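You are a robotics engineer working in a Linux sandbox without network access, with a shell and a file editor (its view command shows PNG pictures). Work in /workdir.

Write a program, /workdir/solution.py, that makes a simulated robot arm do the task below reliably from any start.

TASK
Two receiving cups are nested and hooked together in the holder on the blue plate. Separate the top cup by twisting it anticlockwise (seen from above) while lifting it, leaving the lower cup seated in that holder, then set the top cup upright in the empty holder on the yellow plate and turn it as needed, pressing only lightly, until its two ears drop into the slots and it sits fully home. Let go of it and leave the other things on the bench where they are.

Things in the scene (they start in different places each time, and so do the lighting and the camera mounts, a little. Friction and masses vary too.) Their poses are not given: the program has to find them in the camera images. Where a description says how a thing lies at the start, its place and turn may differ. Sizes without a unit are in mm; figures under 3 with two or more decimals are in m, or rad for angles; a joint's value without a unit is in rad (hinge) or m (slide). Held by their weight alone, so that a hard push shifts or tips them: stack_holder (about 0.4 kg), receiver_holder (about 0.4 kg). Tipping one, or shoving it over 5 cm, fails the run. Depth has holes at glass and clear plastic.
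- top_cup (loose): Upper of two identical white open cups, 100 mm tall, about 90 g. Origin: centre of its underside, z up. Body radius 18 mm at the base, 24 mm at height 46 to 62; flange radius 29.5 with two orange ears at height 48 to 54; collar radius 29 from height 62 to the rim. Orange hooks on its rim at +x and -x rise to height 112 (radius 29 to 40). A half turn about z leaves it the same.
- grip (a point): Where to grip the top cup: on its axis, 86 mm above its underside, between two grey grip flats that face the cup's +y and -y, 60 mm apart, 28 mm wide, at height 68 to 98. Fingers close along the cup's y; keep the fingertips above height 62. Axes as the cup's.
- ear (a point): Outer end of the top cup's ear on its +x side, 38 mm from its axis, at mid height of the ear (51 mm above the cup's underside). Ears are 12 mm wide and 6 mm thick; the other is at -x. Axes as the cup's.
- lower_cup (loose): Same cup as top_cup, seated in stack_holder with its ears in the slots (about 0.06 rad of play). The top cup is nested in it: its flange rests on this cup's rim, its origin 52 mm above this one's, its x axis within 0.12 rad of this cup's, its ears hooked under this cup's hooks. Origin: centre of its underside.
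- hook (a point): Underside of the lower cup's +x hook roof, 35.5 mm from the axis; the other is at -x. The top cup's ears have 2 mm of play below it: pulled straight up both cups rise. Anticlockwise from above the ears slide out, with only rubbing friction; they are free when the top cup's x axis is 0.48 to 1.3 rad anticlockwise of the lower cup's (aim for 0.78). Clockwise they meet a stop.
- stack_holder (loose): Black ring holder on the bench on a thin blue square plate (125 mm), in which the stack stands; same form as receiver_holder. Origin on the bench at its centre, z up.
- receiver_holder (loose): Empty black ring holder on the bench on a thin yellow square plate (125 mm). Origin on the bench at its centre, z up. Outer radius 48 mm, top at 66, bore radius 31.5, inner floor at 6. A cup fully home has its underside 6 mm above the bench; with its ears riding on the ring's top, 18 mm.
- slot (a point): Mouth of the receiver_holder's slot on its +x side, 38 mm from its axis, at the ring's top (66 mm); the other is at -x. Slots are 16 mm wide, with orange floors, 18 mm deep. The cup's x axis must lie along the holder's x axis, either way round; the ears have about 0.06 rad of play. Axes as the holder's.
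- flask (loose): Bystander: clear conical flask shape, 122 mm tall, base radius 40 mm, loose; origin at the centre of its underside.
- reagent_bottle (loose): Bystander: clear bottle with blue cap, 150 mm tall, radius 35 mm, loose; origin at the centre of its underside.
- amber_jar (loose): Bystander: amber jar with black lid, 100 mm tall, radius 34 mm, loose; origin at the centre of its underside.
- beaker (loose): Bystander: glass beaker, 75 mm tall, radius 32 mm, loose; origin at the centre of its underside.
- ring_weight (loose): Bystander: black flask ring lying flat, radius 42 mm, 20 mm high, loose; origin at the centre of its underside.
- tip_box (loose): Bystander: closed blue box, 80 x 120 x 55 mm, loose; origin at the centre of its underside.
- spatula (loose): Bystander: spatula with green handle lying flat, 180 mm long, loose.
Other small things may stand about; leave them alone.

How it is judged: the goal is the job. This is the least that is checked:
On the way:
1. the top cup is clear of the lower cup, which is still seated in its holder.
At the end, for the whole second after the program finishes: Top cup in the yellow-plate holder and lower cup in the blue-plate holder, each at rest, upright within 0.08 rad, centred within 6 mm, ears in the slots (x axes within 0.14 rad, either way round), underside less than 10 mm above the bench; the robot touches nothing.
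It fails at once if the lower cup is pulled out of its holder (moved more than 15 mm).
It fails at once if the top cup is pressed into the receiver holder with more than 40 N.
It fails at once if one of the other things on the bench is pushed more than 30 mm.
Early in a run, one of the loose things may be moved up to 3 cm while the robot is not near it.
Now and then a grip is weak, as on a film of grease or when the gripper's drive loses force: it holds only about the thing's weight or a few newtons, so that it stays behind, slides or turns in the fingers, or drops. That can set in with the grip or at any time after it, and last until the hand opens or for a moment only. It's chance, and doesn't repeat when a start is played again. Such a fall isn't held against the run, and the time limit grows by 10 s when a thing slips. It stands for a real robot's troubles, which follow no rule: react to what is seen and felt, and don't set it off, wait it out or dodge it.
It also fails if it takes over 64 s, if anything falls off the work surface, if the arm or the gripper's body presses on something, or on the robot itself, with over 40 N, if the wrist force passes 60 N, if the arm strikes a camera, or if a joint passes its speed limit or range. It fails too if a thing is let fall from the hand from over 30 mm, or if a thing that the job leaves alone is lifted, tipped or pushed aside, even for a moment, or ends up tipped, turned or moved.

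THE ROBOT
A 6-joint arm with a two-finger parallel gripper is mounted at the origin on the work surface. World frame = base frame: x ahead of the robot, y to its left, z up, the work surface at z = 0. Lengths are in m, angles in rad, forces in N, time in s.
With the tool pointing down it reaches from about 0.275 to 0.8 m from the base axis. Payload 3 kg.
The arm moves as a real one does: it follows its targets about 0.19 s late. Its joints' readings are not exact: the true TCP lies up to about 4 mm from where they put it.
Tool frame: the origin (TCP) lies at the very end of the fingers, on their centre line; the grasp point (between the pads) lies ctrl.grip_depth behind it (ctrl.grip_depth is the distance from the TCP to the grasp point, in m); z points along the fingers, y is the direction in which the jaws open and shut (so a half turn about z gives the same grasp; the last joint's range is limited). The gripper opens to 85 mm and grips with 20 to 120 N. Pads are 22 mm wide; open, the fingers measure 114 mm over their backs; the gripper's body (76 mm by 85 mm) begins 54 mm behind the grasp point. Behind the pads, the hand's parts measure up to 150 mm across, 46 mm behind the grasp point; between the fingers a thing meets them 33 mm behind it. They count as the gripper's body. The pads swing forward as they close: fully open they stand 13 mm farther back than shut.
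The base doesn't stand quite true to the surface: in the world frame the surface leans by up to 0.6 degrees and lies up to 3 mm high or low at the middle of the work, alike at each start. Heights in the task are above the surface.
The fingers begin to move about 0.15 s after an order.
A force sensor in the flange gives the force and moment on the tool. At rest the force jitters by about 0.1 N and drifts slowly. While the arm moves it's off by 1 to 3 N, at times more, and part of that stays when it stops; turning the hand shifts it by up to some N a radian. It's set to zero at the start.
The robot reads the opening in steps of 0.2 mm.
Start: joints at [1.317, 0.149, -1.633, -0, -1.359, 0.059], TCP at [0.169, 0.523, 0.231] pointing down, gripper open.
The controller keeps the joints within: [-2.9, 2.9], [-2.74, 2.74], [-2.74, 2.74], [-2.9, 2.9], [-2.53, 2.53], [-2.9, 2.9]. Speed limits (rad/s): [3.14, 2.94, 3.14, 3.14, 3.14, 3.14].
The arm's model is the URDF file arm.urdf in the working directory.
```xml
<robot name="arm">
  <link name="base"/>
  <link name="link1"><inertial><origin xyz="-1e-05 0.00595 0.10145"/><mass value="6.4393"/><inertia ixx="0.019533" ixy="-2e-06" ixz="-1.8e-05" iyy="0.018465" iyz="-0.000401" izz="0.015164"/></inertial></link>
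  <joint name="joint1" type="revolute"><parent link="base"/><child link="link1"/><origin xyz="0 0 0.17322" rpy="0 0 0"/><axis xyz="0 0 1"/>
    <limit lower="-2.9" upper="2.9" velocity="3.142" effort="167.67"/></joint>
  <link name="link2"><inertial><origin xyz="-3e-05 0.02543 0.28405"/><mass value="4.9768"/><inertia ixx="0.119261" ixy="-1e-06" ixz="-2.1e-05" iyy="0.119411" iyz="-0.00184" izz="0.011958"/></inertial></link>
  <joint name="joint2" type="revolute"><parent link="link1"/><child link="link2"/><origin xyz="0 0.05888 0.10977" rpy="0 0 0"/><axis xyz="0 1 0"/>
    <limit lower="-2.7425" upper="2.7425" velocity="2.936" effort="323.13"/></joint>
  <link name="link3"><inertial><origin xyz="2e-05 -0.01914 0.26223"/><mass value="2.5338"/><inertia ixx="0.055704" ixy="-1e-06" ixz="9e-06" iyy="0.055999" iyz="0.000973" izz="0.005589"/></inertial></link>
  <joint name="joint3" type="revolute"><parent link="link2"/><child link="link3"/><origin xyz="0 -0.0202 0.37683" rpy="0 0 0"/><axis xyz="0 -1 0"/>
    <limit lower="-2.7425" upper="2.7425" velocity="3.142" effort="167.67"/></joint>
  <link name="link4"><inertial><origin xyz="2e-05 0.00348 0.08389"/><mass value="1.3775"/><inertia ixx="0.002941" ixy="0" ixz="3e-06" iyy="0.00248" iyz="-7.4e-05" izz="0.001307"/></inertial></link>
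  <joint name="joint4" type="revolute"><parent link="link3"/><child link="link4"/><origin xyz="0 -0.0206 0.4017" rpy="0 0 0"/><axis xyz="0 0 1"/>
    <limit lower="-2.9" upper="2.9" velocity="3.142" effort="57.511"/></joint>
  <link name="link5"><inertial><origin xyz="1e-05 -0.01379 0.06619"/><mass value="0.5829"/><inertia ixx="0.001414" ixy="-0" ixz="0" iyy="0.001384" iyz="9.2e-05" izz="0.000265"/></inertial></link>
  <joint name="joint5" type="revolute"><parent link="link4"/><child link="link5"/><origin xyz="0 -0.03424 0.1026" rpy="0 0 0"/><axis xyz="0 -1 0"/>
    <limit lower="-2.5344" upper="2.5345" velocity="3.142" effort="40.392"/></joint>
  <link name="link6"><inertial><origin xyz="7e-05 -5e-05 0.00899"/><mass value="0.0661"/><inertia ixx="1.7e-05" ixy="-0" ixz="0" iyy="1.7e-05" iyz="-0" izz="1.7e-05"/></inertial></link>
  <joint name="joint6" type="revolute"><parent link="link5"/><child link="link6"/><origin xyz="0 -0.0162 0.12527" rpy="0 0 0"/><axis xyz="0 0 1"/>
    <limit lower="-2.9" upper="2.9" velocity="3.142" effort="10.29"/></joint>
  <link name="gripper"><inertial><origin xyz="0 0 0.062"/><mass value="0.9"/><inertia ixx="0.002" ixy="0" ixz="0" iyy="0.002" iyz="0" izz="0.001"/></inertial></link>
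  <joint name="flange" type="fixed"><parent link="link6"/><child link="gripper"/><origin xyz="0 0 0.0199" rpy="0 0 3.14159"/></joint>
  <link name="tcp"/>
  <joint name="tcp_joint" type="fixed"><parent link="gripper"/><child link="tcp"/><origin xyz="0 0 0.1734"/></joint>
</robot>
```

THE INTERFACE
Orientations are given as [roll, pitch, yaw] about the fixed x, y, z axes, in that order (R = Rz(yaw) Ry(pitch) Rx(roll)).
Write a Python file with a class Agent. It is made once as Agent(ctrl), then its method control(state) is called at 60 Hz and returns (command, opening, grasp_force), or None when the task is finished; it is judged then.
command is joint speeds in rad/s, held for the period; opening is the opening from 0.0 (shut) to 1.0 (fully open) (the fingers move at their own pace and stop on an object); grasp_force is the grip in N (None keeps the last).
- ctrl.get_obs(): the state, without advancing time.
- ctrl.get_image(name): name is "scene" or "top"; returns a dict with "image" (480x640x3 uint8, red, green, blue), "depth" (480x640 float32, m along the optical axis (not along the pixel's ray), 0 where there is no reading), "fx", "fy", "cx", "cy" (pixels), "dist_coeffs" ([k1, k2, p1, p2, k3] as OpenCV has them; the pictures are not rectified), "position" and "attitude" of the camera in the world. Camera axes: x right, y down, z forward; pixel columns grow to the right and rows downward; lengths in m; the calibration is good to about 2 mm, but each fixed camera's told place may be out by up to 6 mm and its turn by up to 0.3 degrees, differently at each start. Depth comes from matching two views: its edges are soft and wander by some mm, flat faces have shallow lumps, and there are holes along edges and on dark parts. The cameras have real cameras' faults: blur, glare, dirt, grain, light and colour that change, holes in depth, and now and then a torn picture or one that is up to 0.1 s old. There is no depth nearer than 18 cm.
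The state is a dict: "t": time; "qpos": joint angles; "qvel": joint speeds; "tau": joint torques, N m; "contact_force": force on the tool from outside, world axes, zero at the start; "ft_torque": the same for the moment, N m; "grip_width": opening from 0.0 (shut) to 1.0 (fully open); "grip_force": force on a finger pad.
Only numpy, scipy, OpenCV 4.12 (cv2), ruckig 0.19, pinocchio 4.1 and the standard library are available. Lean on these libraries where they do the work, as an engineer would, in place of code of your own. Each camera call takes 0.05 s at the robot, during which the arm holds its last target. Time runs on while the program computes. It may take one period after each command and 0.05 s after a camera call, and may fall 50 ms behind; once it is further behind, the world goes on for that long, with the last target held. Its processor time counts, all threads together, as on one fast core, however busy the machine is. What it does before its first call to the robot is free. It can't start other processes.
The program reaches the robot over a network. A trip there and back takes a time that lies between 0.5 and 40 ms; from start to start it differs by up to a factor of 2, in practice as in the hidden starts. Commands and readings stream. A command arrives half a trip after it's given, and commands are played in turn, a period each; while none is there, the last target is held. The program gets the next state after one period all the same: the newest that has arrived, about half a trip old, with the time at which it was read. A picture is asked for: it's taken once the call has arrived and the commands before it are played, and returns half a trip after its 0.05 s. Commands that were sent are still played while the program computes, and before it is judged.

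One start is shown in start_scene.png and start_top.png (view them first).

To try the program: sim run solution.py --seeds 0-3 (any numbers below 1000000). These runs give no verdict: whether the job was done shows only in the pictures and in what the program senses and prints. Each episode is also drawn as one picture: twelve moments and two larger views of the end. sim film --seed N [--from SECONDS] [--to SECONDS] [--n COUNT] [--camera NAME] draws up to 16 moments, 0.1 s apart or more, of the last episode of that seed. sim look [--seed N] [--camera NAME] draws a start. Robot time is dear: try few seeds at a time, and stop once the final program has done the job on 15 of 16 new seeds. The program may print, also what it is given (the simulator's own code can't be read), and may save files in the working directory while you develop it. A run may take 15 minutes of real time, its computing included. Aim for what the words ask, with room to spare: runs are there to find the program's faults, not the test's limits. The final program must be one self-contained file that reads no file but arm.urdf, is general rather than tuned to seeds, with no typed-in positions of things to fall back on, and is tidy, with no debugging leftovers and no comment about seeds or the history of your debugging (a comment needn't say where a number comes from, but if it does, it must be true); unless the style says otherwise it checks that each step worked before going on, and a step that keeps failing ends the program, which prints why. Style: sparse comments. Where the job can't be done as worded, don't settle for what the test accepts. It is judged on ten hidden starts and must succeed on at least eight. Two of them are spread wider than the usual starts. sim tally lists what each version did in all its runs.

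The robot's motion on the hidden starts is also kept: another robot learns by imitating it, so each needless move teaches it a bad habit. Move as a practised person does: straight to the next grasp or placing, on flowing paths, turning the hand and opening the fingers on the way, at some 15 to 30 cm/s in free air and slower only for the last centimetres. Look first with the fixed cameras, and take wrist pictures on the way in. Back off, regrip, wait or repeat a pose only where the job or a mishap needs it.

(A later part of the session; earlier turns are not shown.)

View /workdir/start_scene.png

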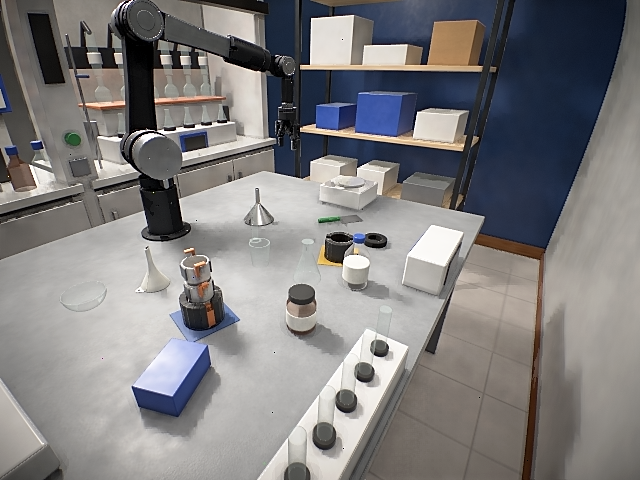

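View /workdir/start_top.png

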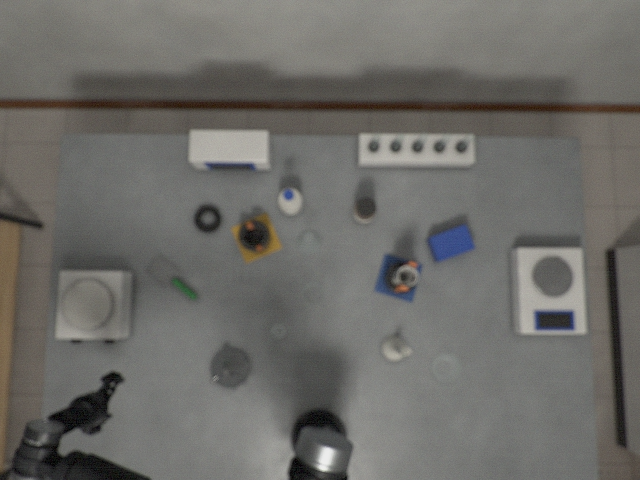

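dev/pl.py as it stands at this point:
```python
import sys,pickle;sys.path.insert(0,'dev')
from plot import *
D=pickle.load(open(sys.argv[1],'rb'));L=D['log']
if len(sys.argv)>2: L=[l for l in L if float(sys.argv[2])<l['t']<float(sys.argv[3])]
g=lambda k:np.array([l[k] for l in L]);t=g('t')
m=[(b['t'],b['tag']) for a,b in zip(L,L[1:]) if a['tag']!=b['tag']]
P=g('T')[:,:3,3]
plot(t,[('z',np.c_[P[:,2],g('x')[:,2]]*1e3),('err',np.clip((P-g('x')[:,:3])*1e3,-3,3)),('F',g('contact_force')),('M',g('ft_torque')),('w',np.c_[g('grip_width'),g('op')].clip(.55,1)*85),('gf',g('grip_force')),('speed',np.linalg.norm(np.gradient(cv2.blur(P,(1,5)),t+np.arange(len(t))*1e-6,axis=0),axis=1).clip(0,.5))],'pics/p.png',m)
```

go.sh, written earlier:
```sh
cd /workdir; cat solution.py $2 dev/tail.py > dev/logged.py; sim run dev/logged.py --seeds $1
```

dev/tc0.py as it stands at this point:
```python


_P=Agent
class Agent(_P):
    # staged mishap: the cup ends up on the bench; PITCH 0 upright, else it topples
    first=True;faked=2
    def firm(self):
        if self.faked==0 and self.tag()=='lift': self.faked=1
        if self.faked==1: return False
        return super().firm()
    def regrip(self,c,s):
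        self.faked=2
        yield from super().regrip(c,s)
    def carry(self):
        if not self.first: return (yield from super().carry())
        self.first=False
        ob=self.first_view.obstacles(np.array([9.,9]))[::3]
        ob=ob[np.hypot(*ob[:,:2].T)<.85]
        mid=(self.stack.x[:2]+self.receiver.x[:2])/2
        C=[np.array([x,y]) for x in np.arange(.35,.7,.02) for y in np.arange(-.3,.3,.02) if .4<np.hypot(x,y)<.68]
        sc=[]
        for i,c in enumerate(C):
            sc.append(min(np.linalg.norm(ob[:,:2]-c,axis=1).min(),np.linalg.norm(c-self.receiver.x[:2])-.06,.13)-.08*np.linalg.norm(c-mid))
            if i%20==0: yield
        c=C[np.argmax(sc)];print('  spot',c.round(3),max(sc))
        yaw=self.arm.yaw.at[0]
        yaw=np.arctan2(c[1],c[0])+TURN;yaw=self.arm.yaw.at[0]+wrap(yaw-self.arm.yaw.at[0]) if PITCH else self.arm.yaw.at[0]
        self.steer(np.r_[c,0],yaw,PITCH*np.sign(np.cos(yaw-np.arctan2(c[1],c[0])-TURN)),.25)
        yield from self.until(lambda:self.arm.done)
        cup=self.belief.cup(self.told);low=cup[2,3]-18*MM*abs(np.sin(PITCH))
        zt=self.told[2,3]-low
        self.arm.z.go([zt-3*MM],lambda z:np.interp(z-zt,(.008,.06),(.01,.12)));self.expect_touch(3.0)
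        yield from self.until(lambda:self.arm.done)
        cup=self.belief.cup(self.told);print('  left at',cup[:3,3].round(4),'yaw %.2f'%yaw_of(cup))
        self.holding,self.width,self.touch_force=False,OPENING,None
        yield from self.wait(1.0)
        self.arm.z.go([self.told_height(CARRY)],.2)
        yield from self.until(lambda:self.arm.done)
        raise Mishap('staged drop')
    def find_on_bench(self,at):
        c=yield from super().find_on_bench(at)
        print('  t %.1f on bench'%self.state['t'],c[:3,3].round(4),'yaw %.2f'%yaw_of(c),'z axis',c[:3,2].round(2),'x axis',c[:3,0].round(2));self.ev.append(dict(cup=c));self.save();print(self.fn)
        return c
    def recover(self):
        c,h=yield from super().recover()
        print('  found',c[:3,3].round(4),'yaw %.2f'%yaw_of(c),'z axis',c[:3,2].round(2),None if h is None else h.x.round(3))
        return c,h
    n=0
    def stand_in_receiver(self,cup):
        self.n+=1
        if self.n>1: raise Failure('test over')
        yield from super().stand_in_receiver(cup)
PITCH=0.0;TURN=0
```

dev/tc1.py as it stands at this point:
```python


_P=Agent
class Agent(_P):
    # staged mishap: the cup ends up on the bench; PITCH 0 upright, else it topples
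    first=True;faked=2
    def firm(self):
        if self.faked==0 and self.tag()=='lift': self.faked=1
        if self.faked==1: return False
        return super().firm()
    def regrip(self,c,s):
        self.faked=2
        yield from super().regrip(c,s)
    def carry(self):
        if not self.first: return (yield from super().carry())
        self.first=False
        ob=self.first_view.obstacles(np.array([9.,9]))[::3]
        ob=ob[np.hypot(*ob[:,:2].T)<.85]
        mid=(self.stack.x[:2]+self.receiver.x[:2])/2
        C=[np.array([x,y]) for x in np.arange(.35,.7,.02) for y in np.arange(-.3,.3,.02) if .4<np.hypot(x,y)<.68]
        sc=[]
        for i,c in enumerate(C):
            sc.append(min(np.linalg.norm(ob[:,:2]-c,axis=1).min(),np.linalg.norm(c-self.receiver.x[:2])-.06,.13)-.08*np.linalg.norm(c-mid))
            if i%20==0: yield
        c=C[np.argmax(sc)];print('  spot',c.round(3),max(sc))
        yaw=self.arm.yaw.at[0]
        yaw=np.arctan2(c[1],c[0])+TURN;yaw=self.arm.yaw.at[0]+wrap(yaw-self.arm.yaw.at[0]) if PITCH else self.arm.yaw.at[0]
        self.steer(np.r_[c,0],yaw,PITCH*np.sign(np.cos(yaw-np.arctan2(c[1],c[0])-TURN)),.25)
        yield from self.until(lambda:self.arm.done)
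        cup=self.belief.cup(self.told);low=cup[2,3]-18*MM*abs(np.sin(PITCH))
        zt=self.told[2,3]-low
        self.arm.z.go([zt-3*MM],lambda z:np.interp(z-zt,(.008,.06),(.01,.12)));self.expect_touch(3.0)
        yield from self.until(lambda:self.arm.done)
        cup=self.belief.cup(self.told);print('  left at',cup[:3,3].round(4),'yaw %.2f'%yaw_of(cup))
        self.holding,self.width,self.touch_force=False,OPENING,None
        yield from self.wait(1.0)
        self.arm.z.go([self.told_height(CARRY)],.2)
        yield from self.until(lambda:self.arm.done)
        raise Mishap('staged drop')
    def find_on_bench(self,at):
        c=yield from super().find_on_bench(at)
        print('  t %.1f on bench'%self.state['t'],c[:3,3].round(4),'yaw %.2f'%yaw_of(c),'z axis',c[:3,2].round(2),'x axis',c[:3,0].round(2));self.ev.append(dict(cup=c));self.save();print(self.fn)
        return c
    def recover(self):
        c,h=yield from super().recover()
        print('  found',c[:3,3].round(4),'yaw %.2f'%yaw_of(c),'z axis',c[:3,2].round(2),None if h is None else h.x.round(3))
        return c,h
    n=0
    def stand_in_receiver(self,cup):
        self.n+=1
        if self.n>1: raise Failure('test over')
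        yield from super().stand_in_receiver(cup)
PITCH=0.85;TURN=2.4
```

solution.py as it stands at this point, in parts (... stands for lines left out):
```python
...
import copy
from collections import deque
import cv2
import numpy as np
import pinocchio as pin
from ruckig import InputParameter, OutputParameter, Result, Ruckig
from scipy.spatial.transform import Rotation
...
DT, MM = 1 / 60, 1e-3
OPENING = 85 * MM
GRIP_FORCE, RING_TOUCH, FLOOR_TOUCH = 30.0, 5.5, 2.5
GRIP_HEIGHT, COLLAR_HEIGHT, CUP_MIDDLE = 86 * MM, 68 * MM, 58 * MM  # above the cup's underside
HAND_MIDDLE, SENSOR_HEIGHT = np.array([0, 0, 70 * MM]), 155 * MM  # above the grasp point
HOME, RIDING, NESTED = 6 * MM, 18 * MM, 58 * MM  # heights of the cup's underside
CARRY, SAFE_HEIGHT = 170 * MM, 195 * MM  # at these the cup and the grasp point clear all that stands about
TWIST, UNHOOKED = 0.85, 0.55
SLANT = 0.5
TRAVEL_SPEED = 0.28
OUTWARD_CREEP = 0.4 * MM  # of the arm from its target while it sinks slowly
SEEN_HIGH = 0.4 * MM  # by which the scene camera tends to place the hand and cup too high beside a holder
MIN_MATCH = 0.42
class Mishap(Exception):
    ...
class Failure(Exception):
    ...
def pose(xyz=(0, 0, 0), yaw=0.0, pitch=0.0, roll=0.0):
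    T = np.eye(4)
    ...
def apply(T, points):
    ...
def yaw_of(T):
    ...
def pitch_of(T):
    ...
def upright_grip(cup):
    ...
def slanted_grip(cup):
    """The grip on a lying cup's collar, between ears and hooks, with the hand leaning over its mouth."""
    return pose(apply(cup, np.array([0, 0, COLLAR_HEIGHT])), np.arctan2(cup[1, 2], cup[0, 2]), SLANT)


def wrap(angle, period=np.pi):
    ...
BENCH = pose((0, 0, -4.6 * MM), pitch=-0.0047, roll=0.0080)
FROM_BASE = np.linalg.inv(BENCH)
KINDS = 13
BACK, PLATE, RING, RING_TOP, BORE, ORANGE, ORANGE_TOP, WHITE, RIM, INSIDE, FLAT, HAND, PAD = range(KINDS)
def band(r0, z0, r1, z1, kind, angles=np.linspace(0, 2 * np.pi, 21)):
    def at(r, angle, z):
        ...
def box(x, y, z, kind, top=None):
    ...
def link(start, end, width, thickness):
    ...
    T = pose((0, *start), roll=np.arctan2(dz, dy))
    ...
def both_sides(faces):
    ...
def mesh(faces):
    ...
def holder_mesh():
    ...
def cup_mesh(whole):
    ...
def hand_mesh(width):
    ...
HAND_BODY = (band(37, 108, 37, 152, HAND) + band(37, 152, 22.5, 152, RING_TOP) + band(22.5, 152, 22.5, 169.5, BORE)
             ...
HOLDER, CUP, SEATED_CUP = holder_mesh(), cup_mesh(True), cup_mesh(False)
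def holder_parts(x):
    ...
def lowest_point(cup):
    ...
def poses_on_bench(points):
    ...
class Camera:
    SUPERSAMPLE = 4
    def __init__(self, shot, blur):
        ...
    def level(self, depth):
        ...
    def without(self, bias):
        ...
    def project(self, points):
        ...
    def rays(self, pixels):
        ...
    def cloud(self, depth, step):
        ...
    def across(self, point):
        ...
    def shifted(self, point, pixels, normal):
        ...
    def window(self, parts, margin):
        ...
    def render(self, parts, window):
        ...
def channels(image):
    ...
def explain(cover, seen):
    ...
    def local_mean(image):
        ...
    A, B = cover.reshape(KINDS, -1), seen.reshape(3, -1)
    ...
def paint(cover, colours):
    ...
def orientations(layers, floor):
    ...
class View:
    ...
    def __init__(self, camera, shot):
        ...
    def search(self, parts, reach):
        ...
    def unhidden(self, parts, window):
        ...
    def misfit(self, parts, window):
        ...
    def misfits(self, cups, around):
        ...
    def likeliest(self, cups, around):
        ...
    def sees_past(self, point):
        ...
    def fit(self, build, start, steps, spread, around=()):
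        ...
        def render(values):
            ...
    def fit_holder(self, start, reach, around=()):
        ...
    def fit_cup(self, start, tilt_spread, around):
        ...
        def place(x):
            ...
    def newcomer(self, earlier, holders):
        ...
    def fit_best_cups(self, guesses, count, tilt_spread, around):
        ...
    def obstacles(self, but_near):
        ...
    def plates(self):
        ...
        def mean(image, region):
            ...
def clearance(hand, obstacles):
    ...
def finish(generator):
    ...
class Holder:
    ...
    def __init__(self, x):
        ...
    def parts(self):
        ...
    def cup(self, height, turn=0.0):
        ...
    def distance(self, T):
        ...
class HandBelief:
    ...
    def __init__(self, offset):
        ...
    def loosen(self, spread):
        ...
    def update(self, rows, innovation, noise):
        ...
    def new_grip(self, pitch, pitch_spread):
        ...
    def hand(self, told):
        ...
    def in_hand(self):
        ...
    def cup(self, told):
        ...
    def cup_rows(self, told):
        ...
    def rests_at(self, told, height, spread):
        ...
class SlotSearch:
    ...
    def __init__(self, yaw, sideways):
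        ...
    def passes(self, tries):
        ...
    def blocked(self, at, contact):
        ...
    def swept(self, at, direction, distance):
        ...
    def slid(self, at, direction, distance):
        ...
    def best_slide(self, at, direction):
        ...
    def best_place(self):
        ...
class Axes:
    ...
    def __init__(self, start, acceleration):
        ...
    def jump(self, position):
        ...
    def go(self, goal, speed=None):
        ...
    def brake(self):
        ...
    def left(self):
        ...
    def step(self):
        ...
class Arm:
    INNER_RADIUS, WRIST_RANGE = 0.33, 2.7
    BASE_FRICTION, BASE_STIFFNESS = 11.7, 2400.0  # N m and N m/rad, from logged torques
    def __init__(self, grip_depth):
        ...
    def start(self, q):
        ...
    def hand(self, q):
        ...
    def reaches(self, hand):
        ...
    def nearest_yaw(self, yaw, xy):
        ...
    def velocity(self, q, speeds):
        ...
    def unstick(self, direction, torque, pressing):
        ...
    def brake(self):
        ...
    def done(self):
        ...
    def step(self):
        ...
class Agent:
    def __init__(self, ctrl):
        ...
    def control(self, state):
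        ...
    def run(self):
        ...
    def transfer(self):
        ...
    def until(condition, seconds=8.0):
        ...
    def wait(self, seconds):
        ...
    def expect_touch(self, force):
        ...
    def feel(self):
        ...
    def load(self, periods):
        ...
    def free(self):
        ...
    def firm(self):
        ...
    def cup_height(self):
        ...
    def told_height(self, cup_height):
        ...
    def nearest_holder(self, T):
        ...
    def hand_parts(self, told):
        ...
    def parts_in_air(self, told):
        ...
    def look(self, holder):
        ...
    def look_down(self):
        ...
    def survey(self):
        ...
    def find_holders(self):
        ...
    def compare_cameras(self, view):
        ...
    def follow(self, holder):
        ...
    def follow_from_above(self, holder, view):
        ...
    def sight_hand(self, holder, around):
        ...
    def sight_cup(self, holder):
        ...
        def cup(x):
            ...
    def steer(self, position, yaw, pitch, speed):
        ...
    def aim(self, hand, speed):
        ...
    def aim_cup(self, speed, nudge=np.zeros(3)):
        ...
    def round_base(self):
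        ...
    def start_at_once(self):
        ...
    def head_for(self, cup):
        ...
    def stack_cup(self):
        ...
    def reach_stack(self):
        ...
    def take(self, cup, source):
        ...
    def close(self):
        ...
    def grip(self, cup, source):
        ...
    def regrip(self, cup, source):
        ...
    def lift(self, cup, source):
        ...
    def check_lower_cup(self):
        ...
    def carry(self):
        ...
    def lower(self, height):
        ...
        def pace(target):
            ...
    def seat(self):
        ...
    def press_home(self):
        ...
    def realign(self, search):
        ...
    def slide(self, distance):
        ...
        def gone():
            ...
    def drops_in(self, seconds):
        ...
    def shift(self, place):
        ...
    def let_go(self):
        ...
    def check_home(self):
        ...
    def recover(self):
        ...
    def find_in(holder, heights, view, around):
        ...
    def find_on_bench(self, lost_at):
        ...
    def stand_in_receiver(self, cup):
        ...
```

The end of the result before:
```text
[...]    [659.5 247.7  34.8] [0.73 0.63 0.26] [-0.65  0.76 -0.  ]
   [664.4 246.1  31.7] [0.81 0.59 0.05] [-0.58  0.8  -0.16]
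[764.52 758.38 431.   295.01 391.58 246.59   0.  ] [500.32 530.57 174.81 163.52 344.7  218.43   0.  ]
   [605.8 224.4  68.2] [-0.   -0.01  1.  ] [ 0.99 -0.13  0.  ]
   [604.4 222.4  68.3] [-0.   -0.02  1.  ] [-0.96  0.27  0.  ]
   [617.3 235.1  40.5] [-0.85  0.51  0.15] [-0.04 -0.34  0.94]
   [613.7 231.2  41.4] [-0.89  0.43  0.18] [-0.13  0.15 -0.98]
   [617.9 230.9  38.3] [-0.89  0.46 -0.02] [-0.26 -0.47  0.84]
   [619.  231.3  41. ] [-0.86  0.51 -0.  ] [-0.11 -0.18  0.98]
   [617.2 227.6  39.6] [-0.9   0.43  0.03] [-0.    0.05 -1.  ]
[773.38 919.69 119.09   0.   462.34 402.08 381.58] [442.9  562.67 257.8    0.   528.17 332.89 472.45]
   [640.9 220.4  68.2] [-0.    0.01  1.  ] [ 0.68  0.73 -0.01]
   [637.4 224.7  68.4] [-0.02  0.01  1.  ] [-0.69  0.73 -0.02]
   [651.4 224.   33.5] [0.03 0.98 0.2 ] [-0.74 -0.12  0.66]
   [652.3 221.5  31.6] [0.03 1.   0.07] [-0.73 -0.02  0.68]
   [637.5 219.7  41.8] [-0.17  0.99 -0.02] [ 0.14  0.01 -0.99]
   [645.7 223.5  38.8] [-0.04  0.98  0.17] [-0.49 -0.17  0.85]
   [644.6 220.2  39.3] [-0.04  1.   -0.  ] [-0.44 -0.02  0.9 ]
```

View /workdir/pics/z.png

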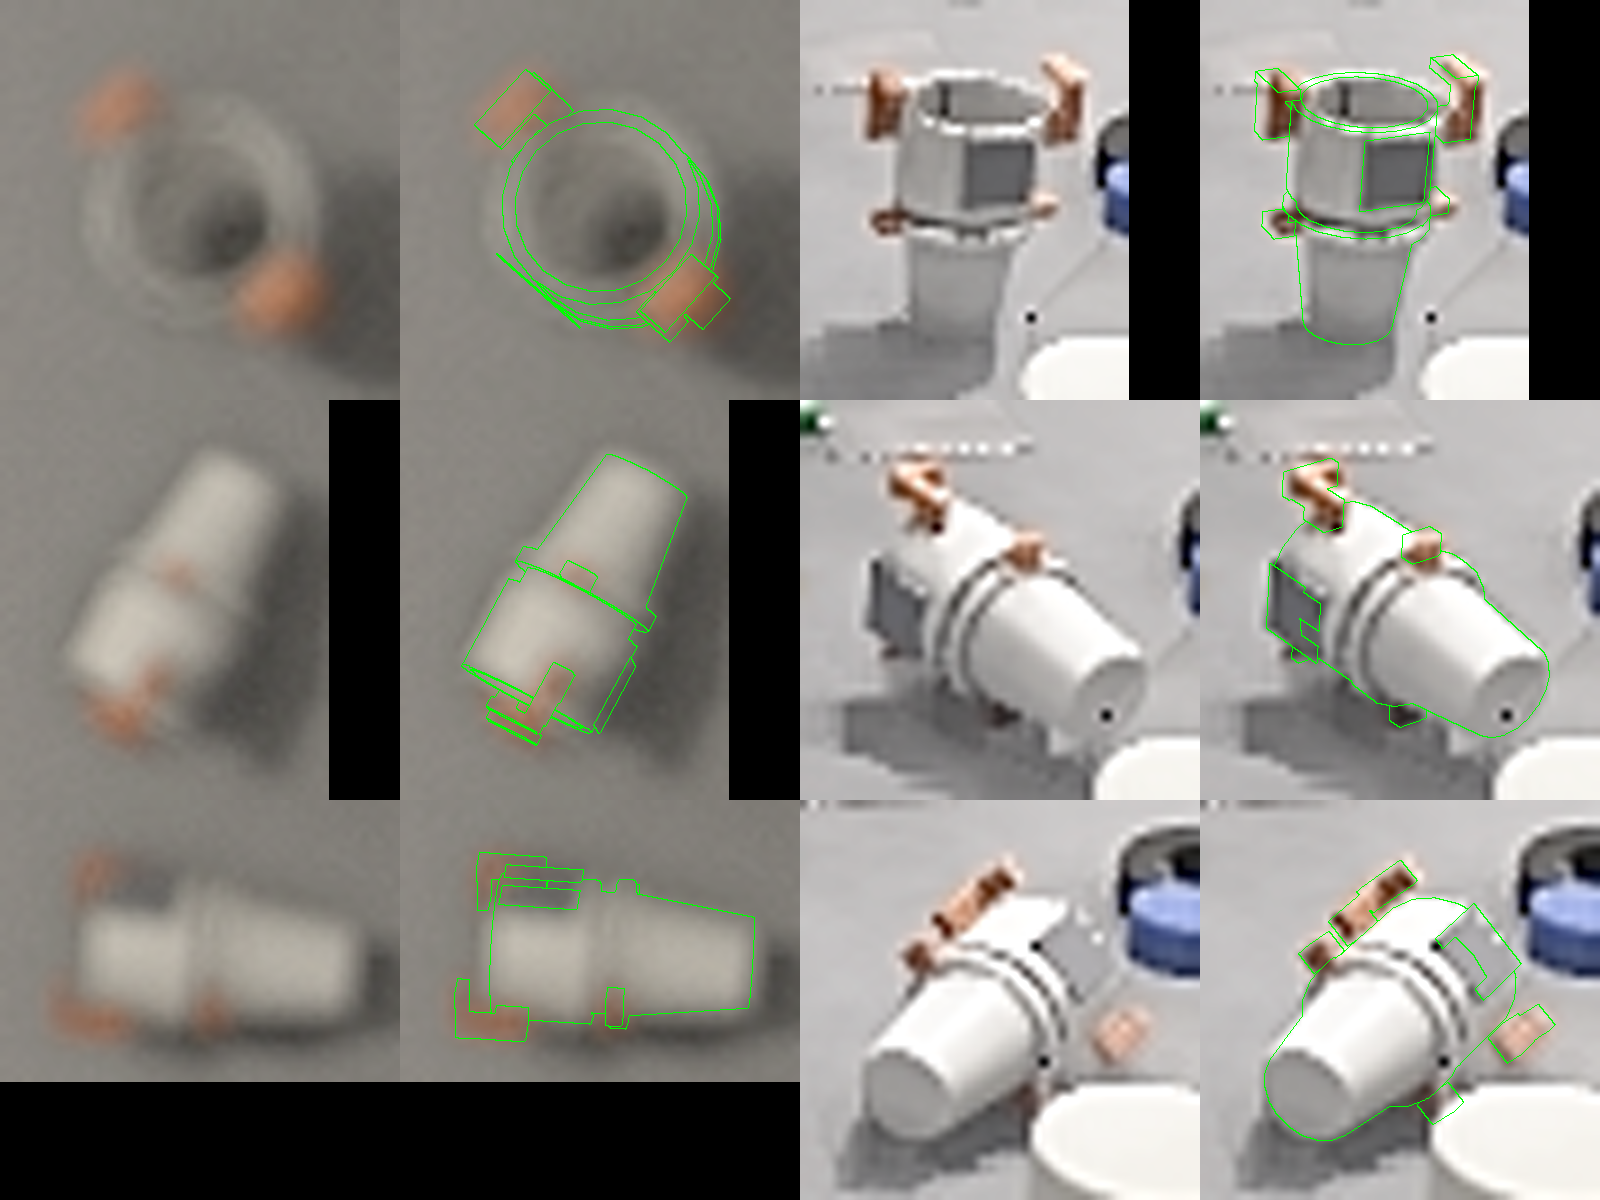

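```bash
cd /workdir && python3 - <<'E'
s=open('solution.py').read()
s=s.replace("""    return pose(apply(cup, np.array([0, 0, COLLAR_HEIGHT])), np.arctan2(cup[1, 2], cup[0, 2]), SLANT)""",
"""    x, y, z = cup[:3, 2]
    return pose(apply(cup, np.array([0, 0, COLLAR_HEIGHT])), np.arctan2(y, x), SLANT - np.arcsin(z))""")
open('solution.py','w').write(s)
E
sed -i 's/self.n>1/self.n>2/' dev/tc.py
(cat dev/tc.py; echo "PITCH=0.0;TURN=0") > dev/tc0.py; (cat dev/tc.py; echo "PITCH=0.85;TURN=2.4") > dev/tc1.py
export OMP_NUM_THREADS=1 OPENBLAS_NUM_THREADS=1
bash dev/go.sh 24 dev/tc1.py; bash dev/go.sh 25 dev/tc0.py
```

```text
seed 24: ran (46.1 s, 0.27 s of it while the program computed)
  peaks (forces smoothed over 0.04 s; joint_speed as a share of its limit): {'wrist_N': 15.9, 'joint_speed': 0.75}
  printed:
      spot [0.63 0.22] 0.1144528606506144
      left at [0.6922 0.1936 0.0146] yaw -0.41
    At 14.5 s: staged drop.
      t 20.4 on bench [0.662  0.1402 0.0174] yaw -2.98 z axis [-0.97  0.11  0.23] x axis [-0.24 -0.74 -0.63]
    /workdir/data/run_221104341260.pkl
      touch t 33.19 cup z 44.8 [0.4374 0.2514 0.0881]
      found [0.4311 0.2566 0.0186] yaw -0.16 z axis [ 0.01 -0.03  1.  ] [ 0.431  0.254 -0.574]
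      found [0.4311 0.2566 0.0186] yaw -0.16 z axis [ 0.01 -0.03  1.  ] [ 0.431  0.254 -0.574]
      touch t 43.68 cup z 6.2 [0.4365 0.253  0.0934]
    The top cup is home in the receiver.
      /workdir/data/run_221104341260.pkl stack [ 0.579 -0.106  0.167  0.026] recv [ 0.431  0.254 -0.574] bias [1.5 0.6] [0.1 2.6] match 0.82 0.91 cpu>16ms 4
seed 24 drawn, picture: /workdir/pics/film_56_24.png
1 run
seed 25: ran (33.05 s, 0.15 s of it while the program computed)
  peaks (forces smoothed over 0.04 s; joint_speed as a share of its limit): {'wrist_N': 15.83, 'joint_speed': 0.5}
  printed:
    The grip has gone slack; gripping again.
      spot [ 0.55 -0.14] 0.0966744688005462
      touch t 12.09 cup z -0.0 [ 0.5552 -0.1386  0.0873]
      left at [ 0.5508 -0.1397 -0.    ] yaw 0.69
    At 14.4 s: staged drop.
      t 20.7 on bench [ 0.5531 -0.1387  0.0005] yaw 0.73 z axis [-0.02  0.02  1.  ] x axis [ 0.75  0.67 -0.  ]
    /workdir/data/run_221207885856.pkl
      found [ 0.5531 -0.1387  0.0005] yaw 0.73 z axis [-0.02  0.02  1.  ] None
      touch t 30.65 cup z 6.6 [ 0.4654 -0.2848  0.094 ]
    The top cup is home in the receiver.
      /workdir/data/run_221207885856.pkl stack [ 0.533  0.25  -0.156 -0.09 ] recv [ 0.463 -0.283  0.404] bias [ 2.7 -0.7] [-0.7 -4.1] match 0.79 0.85 cpu>16ms 5
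seed 25 drawn, picture: /workdir/pics/film_57_25.png
1 run
```

View /workdir/pics/film_56_24.png

```bash
cd /workdir && export OMP_NUM_THREADS=1 OPENBLAS_NUM_THREADS=1; python3 dev/pl.py data/run_221207885856.pkl 3 10
```

View /workdir/pics/p.png

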